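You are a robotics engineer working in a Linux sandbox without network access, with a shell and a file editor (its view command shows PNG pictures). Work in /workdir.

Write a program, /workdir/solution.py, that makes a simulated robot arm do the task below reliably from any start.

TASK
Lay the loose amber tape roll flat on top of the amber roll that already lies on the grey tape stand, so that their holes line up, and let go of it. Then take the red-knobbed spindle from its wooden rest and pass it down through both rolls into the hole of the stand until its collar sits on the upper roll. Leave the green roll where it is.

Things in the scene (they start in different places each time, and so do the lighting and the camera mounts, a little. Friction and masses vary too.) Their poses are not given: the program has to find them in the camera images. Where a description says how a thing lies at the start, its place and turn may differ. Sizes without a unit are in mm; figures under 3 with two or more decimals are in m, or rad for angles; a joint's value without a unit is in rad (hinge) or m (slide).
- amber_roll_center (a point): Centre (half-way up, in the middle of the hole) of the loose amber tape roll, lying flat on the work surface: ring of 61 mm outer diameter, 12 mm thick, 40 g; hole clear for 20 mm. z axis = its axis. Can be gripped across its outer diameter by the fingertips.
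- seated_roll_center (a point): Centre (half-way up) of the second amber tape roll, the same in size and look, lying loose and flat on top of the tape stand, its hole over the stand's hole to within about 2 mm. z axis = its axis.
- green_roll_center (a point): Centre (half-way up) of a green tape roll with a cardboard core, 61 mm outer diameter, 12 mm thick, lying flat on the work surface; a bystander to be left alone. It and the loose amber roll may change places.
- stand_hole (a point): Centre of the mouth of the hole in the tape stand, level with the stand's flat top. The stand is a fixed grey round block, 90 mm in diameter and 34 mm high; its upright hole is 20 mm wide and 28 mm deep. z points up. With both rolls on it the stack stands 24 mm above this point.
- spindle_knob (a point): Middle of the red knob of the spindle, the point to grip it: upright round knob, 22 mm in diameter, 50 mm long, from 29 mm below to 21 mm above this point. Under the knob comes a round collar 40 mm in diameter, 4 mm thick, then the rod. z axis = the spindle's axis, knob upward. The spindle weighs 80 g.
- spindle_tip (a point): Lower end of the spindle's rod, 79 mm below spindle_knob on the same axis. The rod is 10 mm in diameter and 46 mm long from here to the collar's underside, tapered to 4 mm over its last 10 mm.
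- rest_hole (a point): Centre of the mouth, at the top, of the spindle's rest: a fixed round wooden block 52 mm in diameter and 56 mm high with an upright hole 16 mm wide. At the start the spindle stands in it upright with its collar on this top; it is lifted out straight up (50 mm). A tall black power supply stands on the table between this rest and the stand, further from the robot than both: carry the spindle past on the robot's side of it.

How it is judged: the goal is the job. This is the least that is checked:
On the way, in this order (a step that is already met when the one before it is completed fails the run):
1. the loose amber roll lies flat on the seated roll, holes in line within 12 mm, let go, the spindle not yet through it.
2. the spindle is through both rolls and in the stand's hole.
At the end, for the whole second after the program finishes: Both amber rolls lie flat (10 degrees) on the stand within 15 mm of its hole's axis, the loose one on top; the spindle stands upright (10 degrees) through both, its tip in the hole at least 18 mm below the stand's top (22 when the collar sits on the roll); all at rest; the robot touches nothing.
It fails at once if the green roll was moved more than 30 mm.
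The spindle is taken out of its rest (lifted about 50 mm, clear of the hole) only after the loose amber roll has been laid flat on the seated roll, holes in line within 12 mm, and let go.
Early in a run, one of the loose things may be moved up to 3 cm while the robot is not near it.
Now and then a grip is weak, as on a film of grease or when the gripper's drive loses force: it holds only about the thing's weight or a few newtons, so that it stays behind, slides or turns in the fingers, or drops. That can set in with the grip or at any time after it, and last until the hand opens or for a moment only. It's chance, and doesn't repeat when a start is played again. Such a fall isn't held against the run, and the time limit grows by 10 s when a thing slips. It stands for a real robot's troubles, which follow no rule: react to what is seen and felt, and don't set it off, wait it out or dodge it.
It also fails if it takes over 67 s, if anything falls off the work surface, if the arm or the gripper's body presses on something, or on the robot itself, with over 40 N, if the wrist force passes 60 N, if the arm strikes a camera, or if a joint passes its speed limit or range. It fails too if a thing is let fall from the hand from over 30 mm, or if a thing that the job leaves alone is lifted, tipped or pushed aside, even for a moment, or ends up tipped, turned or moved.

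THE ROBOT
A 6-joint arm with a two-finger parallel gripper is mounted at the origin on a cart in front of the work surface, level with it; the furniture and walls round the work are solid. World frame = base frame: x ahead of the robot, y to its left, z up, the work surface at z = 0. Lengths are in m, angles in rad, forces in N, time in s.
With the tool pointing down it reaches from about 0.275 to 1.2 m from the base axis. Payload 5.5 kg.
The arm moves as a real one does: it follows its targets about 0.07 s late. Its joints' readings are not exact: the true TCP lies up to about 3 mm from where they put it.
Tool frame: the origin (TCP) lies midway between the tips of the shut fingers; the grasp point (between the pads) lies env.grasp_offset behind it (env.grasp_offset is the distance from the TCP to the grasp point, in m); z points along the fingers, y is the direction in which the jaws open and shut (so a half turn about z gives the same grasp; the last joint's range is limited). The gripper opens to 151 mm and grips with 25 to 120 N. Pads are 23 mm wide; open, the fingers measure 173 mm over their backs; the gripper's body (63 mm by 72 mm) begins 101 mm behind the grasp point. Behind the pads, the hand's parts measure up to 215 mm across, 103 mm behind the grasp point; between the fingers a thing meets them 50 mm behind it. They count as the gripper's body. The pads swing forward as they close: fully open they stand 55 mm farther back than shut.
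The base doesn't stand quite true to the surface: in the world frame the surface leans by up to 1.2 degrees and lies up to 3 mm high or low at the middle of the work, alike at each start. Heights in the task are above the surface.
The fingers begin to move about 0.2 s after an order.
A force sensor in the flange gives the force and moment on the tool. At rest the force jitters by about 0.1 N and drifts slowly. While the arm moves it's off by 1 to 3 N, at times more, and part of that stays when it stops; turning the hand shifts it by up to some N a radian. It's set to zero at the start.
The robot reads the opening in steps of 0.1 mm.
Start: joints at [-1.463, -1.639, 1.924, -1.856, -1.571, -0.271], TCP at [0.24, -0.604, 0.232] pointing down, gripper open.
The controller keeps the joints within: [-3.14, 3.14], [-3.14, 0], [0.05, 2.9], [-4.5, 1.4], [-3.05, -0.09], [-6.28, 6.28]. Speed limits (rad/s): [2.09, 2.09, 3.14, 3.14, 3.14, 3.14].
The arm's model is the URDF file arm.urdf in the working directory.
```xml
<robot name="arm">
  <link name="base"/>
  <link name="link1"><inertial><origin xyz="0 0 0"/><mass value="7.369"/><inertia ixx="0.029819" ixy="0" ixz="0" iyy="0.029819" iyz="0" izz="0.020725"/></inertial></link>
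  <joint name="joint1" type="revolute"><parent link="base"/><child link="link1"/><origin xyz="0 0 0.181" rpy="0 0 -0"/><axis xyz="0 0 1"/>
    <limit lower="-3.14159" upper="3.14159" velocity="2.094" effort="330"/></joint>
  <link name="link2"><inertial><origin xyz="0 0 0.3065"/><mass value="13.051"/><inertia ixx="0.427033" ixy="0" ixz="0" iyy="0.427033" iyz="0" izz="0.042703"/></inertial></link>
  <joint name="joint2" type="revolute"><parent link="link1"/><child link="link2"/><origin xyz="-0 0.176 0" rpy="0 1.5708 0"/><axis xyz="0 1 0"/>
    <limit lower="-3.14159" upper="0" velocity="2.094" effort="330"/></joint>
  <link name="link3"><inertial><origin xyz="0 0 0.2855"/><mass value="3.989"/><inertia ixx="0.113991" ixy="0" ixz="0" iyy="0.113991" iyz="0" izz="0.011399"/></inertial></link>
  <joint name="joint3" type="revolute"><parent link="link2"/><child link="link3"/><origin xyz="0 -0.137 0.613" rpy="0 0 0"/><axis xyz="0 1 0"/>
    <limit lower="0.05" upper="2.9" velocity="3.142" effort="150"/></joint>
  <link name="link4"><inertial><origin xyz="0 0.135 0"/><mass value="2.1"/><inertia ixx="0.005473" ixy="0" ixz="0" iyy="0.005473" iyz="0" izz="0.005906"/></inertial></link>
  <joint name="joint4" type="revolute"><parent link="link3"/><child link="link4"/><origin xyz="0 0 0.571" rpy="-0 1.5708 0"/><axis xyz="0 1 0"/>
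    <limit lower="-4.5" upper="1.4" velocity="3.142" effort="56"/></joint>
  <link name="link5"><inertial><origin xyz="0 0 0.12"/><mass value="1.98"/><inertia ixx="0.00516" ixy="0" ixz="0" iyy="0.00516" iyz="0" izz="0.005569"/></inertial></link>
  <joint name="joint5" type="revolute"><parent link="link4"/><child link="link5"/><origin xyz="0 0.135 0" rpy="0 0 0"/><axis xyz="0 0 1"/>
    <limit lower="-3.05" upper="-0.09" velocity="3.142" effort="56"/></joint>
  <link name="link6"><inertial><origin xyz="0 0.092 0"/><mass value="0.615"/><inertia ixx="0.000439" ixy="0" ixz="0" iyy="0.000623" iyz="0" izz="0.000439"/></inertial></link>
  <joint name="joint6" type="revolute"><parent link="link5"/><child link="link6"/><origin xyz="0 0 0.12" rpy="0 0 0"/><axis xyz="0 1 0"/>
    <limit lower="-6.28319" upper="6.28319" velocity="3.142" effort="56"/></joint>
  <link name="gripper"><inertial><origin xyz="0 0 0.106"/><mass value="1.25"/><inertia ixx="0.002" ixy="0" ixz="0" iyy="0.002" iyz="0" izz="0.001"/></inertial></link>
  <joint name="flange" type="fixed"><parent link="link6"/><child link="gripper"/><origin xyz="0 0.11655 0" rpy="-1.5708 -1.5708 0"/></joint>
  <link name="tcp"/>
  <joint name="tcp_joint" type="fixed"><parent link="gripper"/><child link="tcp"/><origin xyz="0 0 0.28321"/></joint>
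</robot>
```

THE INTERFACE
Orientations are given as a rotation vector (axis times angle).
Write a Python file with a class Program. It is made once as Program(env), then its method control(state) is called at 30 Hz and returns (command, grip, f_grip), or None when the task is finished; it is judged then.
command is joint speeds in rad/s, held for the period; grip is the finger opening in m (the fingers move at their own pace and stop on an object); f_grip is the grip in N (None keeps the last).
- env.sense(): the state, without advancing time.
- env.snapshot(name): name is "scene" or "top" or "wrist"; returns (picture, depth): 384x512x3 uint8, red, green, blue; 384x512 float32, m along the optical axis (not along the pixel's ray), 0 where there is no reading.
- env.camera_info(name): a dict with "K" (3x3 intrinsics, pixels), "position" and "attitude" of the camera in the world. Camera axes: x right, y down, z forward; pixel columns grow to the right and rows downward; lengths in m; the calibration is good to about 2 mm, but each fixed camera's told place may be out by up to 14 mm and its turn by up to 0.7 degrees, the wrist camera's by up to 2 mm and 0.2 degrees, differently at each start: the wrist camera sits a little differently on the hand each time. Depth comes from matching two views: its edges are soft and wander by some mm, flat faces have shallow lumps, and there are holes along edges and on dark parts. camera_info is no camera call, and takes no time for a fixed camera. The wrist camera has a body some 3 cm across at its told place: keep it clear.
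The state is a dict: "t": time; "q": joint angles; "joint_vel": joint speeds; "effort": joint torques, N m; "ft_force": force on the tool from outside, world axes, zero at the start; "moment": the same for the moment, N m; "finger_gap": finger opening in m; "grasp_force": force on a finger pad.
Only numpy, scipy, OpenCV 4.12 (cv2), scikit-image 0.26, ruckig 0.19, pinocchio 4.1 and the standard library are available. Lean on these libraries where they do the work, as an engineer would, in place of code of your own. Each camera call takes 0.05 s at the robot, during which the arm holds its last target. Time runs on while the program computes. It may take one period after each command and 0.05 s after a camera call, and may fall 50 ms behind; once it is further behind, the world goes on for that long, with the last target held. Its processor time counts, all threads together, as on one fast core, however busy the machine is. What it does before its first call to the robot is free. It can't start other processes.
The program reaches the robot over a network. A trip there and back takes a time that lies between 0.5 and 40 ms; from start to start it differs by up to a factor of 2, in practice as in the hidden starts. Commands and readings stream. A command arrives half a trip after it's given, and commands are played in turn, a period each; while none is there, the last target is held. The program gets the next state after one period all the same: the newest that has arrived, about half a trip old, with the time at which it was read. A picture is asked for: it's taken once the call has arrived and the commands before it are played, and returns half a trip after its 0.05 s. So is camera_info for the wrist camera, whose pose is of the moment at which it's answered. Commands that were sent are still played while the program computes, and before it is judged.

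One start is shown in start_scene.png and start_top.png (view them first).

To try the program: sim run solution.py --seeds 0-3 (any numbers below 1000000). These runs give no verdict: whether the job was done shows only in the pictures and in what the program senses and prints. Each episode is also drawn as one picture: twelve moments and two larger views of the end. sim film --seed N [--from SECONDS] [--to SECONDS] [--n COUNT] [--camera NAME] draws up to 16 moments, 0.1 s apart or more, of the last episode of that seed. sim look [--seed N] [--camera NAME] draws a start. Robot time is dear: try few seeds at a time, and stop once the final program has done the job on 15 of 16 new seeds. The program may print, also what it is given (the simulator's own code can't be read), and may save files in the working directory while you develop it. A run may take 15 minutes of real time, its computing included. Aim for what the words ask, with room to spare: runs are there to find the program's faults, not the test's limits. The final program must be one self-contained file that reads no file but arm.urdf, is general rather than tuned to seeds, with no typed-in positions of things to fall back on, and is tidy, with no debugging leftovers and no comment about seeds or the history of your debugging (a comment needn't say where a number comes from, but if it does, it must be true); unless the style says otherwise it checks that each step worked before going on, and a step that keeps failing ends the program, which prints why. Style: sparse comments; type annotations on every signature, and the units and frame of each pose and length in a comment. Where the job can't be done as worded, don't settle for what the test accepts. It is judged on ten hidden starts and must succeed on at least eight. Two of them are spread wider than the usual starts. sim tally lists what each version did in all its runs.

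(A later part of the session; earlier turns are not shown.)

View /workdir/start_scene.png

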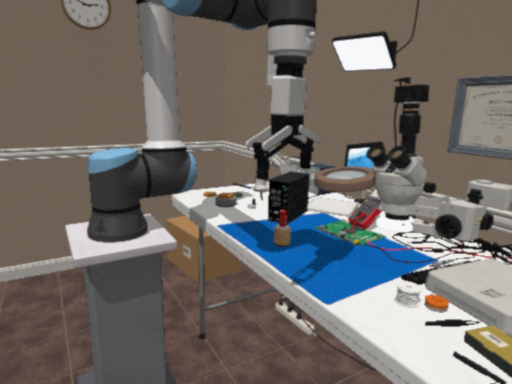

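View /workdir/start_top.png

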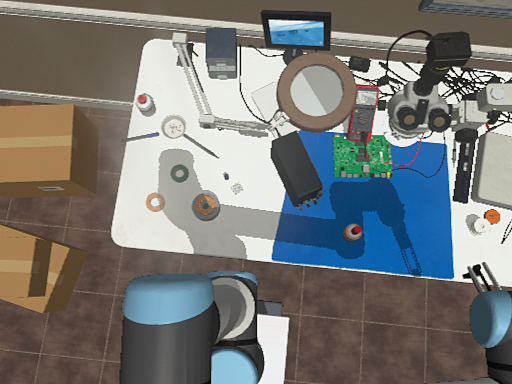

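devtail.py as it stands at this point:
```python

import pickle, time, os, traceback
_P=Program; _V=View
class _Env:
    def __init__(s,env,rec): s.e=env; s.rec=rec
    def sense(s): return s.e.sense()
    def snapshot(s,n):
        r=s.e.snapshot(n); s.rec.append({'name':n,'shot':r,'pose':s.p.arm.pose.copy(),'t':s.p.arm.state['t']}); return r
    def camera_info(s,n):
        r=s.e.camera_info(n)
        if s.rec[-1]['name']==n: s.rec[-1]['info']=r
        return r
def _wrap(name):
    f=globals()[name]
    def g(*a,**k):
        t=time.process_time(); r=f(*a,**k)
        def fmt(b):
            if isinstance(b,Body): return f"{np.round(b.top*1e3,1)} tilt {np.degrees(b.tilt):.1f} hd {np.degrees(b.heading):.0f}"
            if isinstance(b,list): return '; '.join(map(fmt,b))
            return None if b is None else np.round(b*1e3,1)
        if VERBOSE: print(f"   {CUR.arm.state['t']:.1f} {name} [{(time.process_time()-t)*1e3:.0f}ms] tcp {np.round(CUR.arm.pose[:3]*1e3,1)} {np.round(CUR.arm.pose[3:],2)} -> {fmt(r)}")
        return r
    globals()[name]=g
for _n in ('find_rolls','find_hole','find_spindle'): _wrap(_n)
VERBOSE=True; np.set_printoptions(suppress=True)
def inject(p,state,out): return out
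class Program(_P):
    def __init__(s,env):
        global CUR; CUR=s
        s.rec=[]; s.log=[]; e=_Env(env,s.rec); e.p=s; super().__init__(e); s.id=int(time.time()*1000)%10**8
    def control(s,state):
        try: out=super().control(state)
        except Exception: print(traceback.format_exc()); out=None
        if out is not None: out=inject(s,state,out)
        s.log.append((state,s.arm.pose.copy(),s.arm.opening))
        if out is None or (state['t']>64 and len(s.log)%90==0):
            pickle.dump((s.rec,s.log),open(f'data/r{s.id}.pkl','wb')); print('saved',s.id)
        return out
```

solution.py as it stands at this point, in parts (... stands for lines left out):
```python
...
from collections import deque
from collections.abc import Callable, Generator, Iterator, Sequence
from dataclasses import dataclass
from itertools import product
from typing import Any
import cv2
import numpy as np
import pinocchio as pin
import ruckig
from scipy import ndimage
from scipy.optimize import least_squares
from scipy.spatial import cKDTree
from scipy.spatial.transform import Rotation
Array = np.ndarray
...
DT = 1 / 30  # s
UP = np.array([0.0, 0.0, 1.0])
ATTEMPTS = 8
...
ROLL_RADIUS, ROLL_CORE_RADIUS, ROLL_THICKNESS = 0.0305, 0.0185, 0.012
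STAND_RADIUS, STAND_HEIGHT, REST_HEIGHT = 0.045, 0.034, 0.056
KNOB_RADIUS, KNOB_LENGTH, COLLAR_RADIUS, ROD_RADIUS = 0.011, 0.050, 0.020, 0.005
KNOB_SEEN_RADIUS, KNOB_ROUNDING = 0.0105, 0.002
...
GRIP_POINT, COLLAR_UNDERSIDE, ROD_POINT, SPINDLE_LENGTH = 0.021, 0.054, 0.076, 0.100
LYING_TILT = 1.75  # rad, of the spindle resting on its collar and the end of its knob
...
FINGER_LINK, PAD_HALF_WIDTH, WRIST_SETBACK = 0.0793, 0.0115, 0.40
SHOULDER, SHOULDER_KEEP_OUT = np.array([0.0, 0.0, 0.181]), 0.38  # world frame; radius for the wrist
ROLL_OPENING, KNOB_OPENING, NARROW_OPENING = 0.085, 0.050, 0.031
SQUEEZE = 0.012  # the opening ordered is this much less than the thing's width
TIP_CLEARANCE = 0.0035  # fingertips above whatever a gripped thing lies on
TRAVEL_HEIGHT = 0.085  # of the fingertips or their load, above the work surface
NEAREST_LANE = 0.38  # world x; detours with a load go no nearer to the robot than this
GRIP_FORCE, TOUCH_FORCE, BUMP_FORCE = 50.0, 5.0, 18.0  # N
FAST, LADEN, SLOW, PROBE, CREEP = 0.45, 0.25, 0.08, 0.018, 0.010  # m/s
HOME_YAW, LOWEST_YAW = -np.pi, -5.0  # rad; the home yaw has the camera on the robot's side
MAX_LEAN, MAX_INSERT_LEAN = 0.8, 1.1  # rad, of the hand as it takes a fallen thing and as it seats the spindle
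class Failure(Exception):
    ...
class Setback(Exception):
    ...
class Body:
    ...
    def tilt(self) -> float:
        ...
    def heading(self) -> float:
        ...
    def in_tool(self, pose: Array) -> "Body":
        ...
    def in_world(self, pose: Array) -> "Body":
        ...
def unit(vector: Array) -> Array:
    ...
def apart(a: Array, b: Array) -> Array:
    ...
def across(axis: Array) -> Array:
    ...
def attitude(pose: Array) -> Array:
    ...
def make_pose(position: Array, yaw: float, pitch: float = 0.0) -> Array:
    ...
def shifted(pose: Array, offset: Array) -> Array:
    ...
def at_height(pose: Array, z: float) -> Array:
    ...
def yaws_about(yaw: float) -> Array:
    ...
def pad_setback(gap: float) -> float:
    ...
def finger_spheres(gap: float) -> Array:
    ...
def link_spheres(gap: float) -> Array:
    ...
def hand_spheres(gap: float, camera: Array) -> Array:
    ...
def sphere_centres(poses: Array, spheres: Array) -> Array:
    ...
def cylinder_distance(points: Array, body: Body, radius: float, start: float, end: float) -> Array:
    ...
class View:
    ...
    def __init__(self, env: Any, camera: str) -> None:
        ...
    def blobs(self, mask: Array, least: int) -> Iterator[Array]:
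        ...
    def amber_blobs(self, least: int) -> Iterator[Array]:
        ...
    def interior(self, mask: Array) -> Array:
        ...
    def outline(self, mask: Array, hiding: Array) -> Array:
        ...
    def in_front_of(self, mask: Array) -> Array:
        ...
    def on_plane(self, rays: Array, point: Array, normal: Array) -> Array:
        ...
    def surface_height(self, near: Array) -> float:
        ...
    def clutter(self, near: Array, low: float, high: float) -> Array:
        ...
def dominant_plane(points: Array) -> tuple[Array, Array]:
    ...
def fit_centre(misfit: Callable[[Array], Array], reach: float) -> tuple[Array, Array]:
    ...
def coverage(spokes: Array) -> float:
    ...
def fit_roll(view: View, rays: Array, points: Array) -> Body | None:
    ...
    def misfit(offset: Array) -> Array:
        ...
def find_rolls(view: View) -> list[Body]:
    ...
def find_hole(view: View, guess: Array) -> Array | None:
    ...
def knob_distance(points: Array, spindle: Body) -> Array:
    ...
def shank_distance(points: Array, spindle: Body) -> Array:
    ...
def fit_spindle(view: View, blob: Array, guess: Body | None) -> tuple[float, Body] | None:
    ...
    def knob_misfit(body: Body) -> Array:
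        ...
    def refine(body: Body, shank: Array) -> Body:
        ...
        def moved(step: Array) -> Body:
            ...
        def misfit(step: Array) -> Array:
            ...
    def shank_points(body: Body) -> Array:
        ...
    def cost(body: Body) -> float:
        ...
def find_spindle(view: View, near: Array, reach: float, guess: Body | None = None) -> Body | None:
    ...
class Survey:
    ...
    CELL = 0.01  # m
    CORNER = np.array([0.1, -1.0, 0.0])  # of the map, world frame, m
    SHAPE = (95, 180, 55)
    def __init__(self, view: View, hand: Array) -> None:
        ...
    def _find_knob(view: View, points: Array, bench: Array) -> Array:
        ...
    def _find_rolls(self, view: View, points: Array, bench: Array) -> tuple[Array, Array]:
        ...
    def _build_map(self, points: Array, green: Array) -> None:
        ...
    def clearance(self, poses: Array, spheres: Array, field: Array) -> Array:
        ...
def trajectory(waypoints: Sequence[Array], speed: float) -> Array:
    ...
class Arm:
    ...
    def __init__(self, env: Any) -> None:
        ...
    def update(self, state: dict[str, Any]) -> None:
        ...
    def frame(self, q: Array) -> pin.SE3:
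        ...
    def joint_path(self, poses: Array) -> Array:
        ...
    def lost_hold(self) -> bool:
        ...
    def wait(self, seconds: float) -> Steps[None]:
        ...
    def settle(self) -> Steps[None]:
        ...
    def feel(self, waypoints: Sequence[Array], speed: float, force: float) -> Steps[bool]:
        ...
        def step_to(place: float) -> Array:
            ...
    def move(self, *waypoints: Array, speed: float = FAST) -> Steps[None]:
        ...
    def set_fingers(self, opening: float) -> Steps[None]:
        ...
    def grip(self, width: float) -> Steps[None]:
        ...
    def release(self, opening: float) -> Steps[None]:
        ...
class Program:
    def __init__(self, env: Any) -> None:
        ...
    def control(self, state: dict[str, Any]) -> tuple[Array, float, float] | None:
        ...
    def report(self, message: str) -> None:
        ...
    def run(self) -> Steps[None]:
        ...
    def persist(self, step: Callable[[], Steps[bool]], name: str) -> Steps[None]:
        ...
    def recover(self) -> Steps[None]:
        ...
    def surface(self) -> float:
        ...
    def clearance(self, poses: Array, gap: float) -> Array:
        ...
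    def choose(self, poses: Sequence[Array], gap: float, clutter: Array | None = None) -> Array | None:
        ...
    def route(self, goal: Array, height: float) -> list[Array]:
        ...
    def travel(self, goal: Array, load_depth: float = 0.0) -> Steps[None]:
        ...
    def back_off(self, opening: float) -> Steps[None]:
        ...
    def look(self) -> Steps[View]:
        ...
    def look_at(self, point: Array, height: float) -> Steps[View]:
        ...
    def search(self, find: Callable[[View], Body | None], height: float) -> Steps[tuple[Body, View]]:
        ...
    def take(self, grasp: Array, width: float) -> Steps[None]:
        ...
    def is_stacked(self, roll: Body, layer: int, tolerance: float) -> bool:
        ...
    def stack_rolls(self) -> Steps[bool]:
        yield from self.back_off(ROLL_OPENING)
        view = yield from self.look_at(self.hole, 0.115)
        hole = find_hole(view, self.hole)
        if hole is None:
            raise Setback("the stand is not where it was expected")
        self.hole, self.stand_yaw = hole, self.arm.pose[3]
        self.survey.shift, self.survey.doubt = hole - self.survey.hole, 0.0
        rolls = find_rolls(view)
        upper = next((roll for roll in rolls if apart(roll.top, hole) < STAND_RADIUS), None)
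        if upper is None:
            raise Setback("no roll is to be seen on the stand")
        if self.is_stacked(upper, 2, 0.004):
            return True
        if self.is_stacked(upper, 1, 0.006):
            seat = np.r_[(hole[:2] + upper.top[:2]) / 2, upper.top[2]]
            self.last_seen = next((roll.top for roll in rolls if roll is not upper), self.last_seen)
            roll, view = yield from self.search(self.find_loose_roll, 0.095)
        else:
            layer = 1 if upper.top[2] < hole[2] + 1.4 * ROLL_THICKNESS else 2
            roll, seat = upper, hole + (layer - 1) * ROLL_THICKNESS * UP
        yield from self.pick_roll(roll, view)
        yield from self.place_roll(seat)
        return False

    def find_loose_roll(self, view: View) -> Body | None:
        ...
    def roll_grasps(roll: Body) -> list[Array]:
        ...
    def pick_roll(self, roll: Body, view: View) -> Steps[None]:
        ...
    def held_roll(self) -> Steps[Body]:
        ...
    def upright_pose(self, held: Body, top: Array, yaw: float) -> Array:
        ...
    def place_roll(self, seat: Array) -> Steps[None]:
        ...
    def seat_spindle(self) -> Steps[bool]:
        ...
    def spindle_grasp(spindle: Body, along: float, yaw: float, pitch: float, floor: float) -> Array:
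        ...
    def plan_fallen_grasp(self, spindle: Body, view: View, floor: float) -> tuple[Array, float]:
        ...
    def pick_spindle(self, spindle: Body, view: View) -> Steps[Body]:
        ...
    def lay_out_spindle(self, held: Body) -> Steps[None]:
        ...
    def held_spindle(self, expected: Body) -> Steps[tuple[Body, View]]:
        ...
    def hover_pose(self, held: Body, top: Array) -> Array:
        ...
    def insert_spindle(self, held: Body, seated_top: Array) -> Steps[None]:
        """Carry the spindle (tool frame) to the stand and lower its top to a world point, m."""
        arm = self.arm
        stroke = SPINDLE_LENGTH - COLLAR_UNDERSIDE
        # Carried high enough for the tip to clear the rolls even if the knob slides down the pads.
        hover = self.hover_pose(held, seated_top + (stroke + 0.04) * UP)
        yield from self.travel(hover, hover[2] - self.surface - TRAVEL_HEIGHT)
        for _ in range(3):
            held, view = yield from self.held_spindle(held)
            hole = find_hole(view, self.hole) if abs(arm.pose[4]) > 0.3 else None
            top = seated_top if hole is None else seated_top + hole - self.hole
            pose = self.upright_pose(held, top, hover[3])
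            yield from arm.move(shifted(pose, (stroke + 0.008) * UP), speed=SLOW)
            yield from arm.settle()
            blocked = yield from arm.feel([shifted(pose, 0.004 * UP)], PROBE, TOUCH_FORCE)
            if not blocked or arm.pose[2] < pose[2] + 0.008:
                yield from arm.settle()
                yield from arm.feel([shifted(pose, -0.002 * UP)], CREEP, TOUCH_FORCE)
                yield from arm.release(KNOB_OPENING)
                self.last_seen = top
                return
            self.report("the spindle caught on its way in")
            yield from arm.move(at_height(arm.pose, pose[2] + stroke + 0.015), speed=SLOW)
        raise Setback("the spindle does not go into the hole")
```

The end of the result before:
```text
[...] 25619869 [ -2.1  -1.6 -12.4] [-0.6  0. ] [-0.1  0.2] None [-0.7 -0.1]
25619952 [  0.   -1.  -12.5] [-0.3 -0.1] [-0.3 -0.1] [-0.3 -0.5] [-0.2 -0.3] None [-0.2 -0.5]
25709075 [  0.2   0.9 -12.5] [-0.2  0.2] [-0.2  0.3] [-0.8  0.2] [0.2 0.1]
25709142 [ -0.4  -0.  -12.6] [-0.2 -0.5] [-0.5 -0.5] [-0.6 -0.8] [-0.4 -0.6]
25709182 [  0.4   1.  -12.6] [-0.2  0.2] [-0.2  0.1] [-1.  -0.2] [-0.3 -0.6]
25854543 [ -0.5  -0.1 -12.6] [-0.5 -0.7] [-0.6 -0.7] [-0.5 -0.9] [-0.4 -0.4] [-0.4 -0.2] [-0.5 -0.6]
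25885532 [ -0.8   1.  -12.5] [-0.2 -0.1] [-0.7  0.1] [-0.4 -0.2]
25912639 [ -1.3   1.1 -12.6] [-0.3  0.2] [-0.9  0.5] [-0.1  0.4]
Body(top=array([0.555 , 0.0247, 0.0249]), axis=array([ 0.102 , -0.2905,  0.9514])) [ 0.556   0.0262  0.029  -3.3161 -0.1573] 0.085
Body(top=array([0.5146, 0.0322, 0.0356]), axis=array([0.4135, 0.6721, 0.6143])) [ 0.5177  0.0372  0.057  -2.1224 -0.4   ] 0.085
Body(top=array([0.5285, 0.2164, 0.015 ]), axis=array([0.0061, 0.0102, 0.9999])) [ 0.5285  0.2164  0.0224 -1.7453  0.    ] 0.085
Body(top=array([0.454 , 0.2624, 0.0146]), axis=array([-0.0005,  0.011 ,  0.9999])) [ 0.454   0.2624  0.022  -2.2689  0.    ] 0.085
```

```bash
cd /workdir; python - <<'E'
s=open('solution.py').read()
def rep(a,b,n=1):
    global s
    assert s.count(a)==n,(a,s.count(a)); s=s.replace(a,b)
rep('''            hole = find_hole(view, self.hole) if abs(arm.pose[4]) > 0.3 else None
            top = seated_top if hole is None else seated_top + hole - self.hole
''','''            top = seated_top
            if abs(arm.pose[3:] - [self.stand_yaw, 0]).max() > 0.3:
                # Calibration errors turn with the hand; seeing the stack afresh cancels them.
                shifts = [roll.top - self.stack_top for roll in find_rolls(view)]
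                top = top + next((shift for shift in shifts if np.linalg.norm(shift) < 0.008), 0)
''')
rep('''        if self.is_stacked(upper, 2, 0.004):
''','''        if self.is_stacked(upper, 2, 0.004):
            self.stack_top = upper.top
''')
open('solution.py','w').write(s)
s=open('devtail.py').read()
rep("        if out is None or (state['t']>64 and len(s.log)%90==0):","        big=np.linalg.norm(state['ft_force'])>25\n        if big: print('FORCE',state['t'],state['ft_force'],s.arm.pose)\n        if out is None or big or (state['t']>64 and len(s.log)%90==0):")
open('devtail.py','w').write(s)
E
(cat solution.py devtail.py inj.py; echo "COND=lambda p,a: a.held_width>.03 and apart(a.pose,p.hole)<.085") > dev.py; sim run dev.py --seeds 17 > out.txt; grep -v "find_[sh]" out.txt
(cat solution.py devtail.py inj.py; echo "COND=lambda p,a: a.held_width<.03 and apart(a.pose,p.hole)<.07") > dev.py; sim run dev.py --seeds 22 > out.txt; grep -v find_h out.txt
(cat solution.py devtail.py inj.py; echo "COND=lambda p,a: a.held_width<.03 and apart(a.pose,a.gripped_at)>.003") > dev.py; sim run dev.py --seeds 23-25 > out.txt; grep -v "find_[hr]" out.txt
```

```text
seed 17: ran (40.83 s, 0.86 s of it while the program computed)
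  peaks (forces smoothed over 0.04 s; joint_speed as a share of its limit): {'wrist_N': 12.9, 'joint_speed': 0.78}
  printed:
       3.1 find_rolls [24ms] tcp [471.6 -12.8 115. ] [-3.84  0.  ] -> [483.8 -19.7  50.5] tilt 0.8 hd 70; [592.1 222.8  13.5] tilt 0.4 hd 80
       4.6 find_rolls [20ms] tcp [592.1 222.8  98.9] [-3.14  0.  ] -> [592.9 206.5  14.6] tilt 0.6 hd 67
       4.8 find_rolls [20ms] tcp [592.1 222.8  98.9] [-3.14  0.  ] -> [592.8 206.4  14.5] tilt 0.7 hd 63
       5.9 find_rolls [24ms] tcp [592.8 206.4  21.9] [-3.14  0.  ] -> [593.2 206.5  14.6] tilt 0.5 hd 68
    INJECT 10.1417 [ 0.5475951   0.03520247  0.08890554 -3.67029751  0.        ]
       10.7 find_rolls [28ms] tcp [483.5 -19.7  88.9] [-3.84  0.  ] -> [483.4 -19.9  50.5] tilt 0.6 hd 51; [510.4  19.6  48.5] tilt 46.6 hd 55
       10.8 find_rolls [36ms] tcp [483.5 -19.7  88.9] [-3.84  0.  ] -> [482.7 -20.5  50.4] tilt 0.7 hd 49
       11.0 find_rolls [28ms] tcp [483.5 -19.7  88.9] [-3.84  0.  ] -> [482.8 -20.7  50.5] tilt 0.6 hd 43; [515.9  65.6  35.5] tilt 56.6 hd -168
     11.0 s: stacking the rolls: the roll is not to be seen in the fingers
       12.8 find_rolls [20ms] tcp [483.3 -19.6 118.9] [-3.14  0.  ] -> [482.8 -20.5  50.5] tilt 0.6 hd 38; [535.4 102.1  15.1] tilt 0.5 hd 75
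       14.0 find_rolls [20ms] tcp [560.4 102.1  99. ] [-3.14  0.  ] -> [483.1 -20.4  51. ] tilt 0.8 hd 51; [536.  103.3  15.6] tilt 0.7 hd 31
       15.9 find_rolls [20ms] tcp [536.  103.3  23. ] [-4.19  0.  ] -> [535.8 103.3  15.5] tilt 0.8 hd 66
       20.3 find_rolls [20ms] tcp [482.8 -20.6  89. ] [-3.14  0.  ] -> [482.8 -21.6 102.4] tilt 0.8 hd 119; [483.2 -21.7  50.5] tilt 0.7 hd 45
       23.2 find_rolls [8ms] tcp [482.8 -20.7 119. ] [-3.14  0.  ] -> [482.9 -19.4  62.9] tilt 0.9 hd 49
     23.2 s: stacking the rolls: done
     29.1 s: the grip is weak, taking it again
     39.4 s: seating the spindle: done
    saved 26113414
seed 17 drawn, picture: /workdir/pics/film_32_17.png
1 run
seed 22: ran (26.92 s, 0.72 s of it while the program computed)
  peaks (forces smoothed over 0.04 s; joint_speed as a share of its limit): {'wrist_N': 11.93, 'joint_speed': 0.72}
  printed:
       3.2 find_rolls [27ms] tcp [517.3 157.  115. ] [-3.14  0.  ] -> [493.8 163.1  47.2] tilt 0.7 hd 68; [501.  393.6  10.7] tilt 0.5 hd 43
       4.7 find_rolls [24ms] tcp [526.  393.6  95.6] [-3.14  0.  ] -> [519.5 382.8  11.7] tilt 0.6 hd 54
       4.9 find_rolls [28ms] tcp [526.  393.6  95.6] [-3.14  0.  ] -> [519.3 382.8  11.6] tilt 0.5 hd 37
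       6.0 find_rolls [20ms] tcp [519.3 382.8  19. ] [-3.14  0.  ] -> [519.6 383.   11.8] tilt 0.7 hd 55
       10.5 find_rolls [24ms] tcp [494.  162.5  85.6] [-3.14  0.  ] -> [493.7 162.6  99.4] tilt 0.7 hd 62; [494.3 162.   46.9] tilt 0.8 hd 48
       13.5 find_rolls [12ms] tcp [519.2 162.  115.6] [-3.14  0.  ] -> [494.2 163.3  59.5] tilt 0.5 hd 49
     13.5 s: stacking the rolls: done
       16.3 find_spindle [56ms] tcp [ 443.4 -377.   155.5] [-3.14  0.  ] -> [ 423.1 -378.8  116. ] tilt 0.6 hd 144
       16.6 find_spindle [40ms] tcp [ 443.4 -377.   155.5] [-3.14  0.  ] -> [ 423.1 -378.9  116. ] tilt 0.5 hd 139
       20.7 find_spindle [40ms] tcp [ 423.1 -378.9  132. ] [-3.14  0.  ] -> [ 423.4 -378.4  175.6] tilt 0.1 hd 108
    INJECT 23.425 [ 0.47118067  0.10084923  0.15493342 -3.14159265  0.        ]
       24.0 find_spindle [48ms] tcp [493.7 161.6 154.9] [-3.14  0.  ] -> [497.5 138.7 116.6] tilt 11.7 hd -86
     24.4 s: seating the spindle: the thing slipped out of the fingers
       25.4 find_spindle [40ms] tcp [518.4 163.6 155.5] [-3.14  0.  ] -> [495.4 166.4 113.7] tilt 1.1 hd 103
     25.4 s: seating the spindle: done
    saved 26165031
seed 22 drawn, picture: /workdir/pics/film_33_22.png
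1 run
seed 23: ran (49.69 s, 1.25 s of it while the program computed)
  peaks (forces smoothed over 0.04 s; joint_speed as a share of its limit): {'wrist_N': 12.64, 'joint_speed': 0.74}
  printed:
      8.2 s: the grip is weak, taking it again
     14.4 s: stacking the rolls: done
       17.3 find_spindle [40ms] tcp [ 428.3 -394.3  157.7] [-3.14  0.  ] -> [ 414.4 -400.9  118.4] tilt 0.1 hd 161
       17.5 find_spindle [48ms] tcp [ 428.3 -394.3  157.7] [-3.14  0.  ] -> [ 414.5 -400.8  118.4] tilt 0.4 hd 108
       21.7 find_spindle [32ms] tcp [ 414.5 -400.8  134.4] [-3.14  0.  ] -> [ 414.3 -400.4  178.1] tilt 0.4 hd 142
    INJECT 22.2333 [ 0.41507137 -0.3952171   0.15670067 -3.14159265  0.        ]
     23.0 s: seating the spindle: the thing slipped out of the fingers
       24.0 find_spindle [45ms] tcp [ 455.2 -256.8  157.7] [-3.14  0.  ] -> [ 429.1 -246.    19.7] tilt 100.2 hd 84
       24.3 find_spindle [44ms] tcp [ 455.2 -256.8  157.7] [-3.14  0.  ] -> [ 429.  -245.5   20. ] tilt 99.8 hd 84
     26.9 s: checking the rolls: done
       29.4 find_spindle [44ms] tcp [ 454.  -245.5  157.9] [-3.14  0.  ] -> [ 428.9 -246.3   19.9] tilt 100.2 hd 84
       31.8 find_spindle [43ms] tcp [ 426.6 -270.2   70.4] [-4.81  0.8 ] -> [ 428.3 -247.6   20.6] tilt 100.5 hd 84
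     35.1 s: the grip is weak, taking it again
       37.2 find_spindle [44ms] tcp [ 425.8 -271.4   80.4] [-4.81  0.8 ] -> [ 428.5 -248.2   79.8] tilt 100.6 hd 84
       41.3 find_spindle [36ms] tcp [493.2 158.3 177.8] [-1.57 -0.96] -> [492.8 162.2 200.8] tilt 0.4 hd -2
       48.2 find_spindle [40ms] tcp [517.8 162.  157.9] [-3.14 -0.  ] -> [493.7 162.5 115.9] tilt 1.3 hd 87
     48.2 s: seating the spindle: done
    saved 26202655
seed 24: ran (56.78 s, 1.41 s of it while the program computed)
  peaks (forces smoothed over 0.04 s; joint_speed as a share of its limit): {'wrist_N': 12.5, 'joint_speed': 0.79}
  printed:
     13.2 s: stacking the rolls: done
       15.8 find_spindle [72ms] tcp [ 574.6 -336.2  155.8] [-3.14  0.  ] -> [ 554.3 -338.9  113.8] tilt 0.7 hd 116
       16.1 find_spindle [88ms] tcp [ 574.6 -336.2  155.8] [-3.14  0.  ] -> [ 554.1 -338.9  113.9] tilt 0.8 hd 114
       20.3 find_spindle [40ms] tcp [ 554.1 -338.9  129.9] [-3.14  0.  ] -> [ 554.2 -340.4  173.7] tilt 0.7 hd 85
    INJECT 20.85 [ 0.55121655 -0.33650585  0.15366605 -3.14159265  0.        ]
     21.6 s: seating the spindle: the thing slipped out of the fingers
       22.6 find_spindle [40ms] tcp [ 461.1 -237.7  155.8] [-3.14  0.  ] -> [ 418.3 -214.3   16.1] tilt 99.6 hd 135
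       22.8 find_spindle [40ms] tcp [ 461.1 -237.7  155.8] [-3.14  0.  ] -> [ 418.1 -214.2   16. ] tilt 99.6 hd 135
     24.9 s: checking the rolls: done
       26.8 find_spindle [36ms] tcp [ 443.1 -214.2  156. ] [-3.14  0.  ] -> [ 418.1 -214.4   15.7] tilt 100.1 hd 135
       28.6 find_spindle [36ms] tcp [ 432.8 -228.9   59.9] [-3.92  0.  ] -> [ 417.7 -213.1   16.5] tilt 99.5 hd 135
       32.7 find_spindle [38ms] tcp [ 432.2 -227.8   69.9] [-3.92  0.  ] -> [ 416.3 -214.4   76.1] tilt 99.7 hd 136
       39.4 find_spindle [48ms] tcp [ 413.2 -280.1  156. ] [-3.14 -0.  ] -> [ 385.2 -281.5   16.7] tilt 99.0 hd -91
       41.7 find_spindle [40ms] tcp [ 385.4 -258.    67.3] [-1.58  0.8 ] -> [ 388.  -278.7   18. ] tilt 99.5 hd -91
       45.8 find_spindle [44ms] tcp [ 388.3 -255.1   77.3] [-1.58  0.8 ] -> [ 389.5 -278.1   78. ] tilt 98.7 hd -91
       48.8 find_spindle [32ms] tcp [435.6 -16.5 176.3] [-1.57 -0.92] -> [437.1 -12.7 198.6] tilt 0.5 hd -118
       55.3 find_spindle [44ms] tcp [462.1 -12.4 156. ] [-3.14  0.  ] -> [434.5 -10.3 114. ] tilt 1.5 hd 99
     55.3 s: seating the spindle: done
    saved 26202662
seed 25: ran (56.81 s, 1.02 s of it while the program computed)
  peaks (forces smoothed over 0.04 s; joint_speed as a share of its limit): {'wrist_N': 12.4, 'joint_speed': 0.79}
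  printed:
     13.1 s: stacking the rolls: done
       15.6 find_spindle [40ms] tcp [ 497.3 -274.8  157.8] [-3.14  0.  ] -> [ 472.2 -277.1  116.1] tilt 0.5 hd -8
       20.1 find_spindle [32ms] tcp [ 472.2 -277.1  132.1] [-2.79  0.  ] -> [ 473.4 -277.8  175.4] tilt 0.4 hd 76
    INJECT 20.575 [ 0.47103808 -0.27424668  0.15610559 -2.79518912  0.        ]
     21.3 s: seating the spindle: the thing slipped out of the fingers
       22.6 find_spindle [36ms] tcp [ 452.5 -158.8  157.8] [-3.14  0.  ] -> [396.4 -91.1  18.1] tilt 100.3 hd 112
       23.7 find_spindle [36ms] tcp [421.4 -91.1 152.8] [-3.14  0.  ] -> [396.5 -91.3  18.2] tilt 99.8 hd 112
     25.1 s: checking the rolls: done
       26.6 find_spindle [40ms] tcp [421.5 -91.3 157.9] [-3.14  0.  ] -> [396.6 -91.3  17.9] tilt 100.1 hd 112
       28.7 find_spindle [32ms] tcp [ 404.2 -110.5   62.1] [-4.33  0.  ] -> [394.8 -91.4  18.1] tilt 99.8 hd 112
       32.7 find_spindle [32ms] tcp [ 402.5 -110.6   72.1] [-4.33  0.  ] -> [393.9 -91.7  77.1] tilt 100.0 hd 112
       38.3 find_spindle [40ms] tcp [416.8 -57.7 157.9] [-3.14 -0.  ] -> [393.6 -57.9  15.5] tilt 102.7 hd 90
       40.8 find_spindle [36ms] tcp [393.6 -82.2  66.4] [-4.71  0.8 ] -> [391.8 -57.3  16.6] tilt 102.7 hd 90
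       45.0 find_spindle [40ms] tcp [391.9 -81.7  76.4] [-4.71  0.8 ] -> [390.8 -57.8  76.1] tilt 102.7 hd 90
       48.4 find_spindle [32ms] tcp [458.9  87.2 177.6] [-1.57 -0.99] -> [460.1  92.  200.8] tilt 0.3 hd 147
       55.3 find_spindle [36ms] tcp [485.   92.2 157.9] [-3.14  0.  ] -> [459.3  91.9 115.7] tilt 1.0 hd 89
     55.3 s: seating the spindle: done
    saved 26202612
seed 23 drawn, picture: /workdir/pics/film_36_23.png
seed 24 drawn, picture: /workdir/pics/film_36_24.png
seed 25 drawn, picture: /workdir/pics/film_36_25.png
3 run
```

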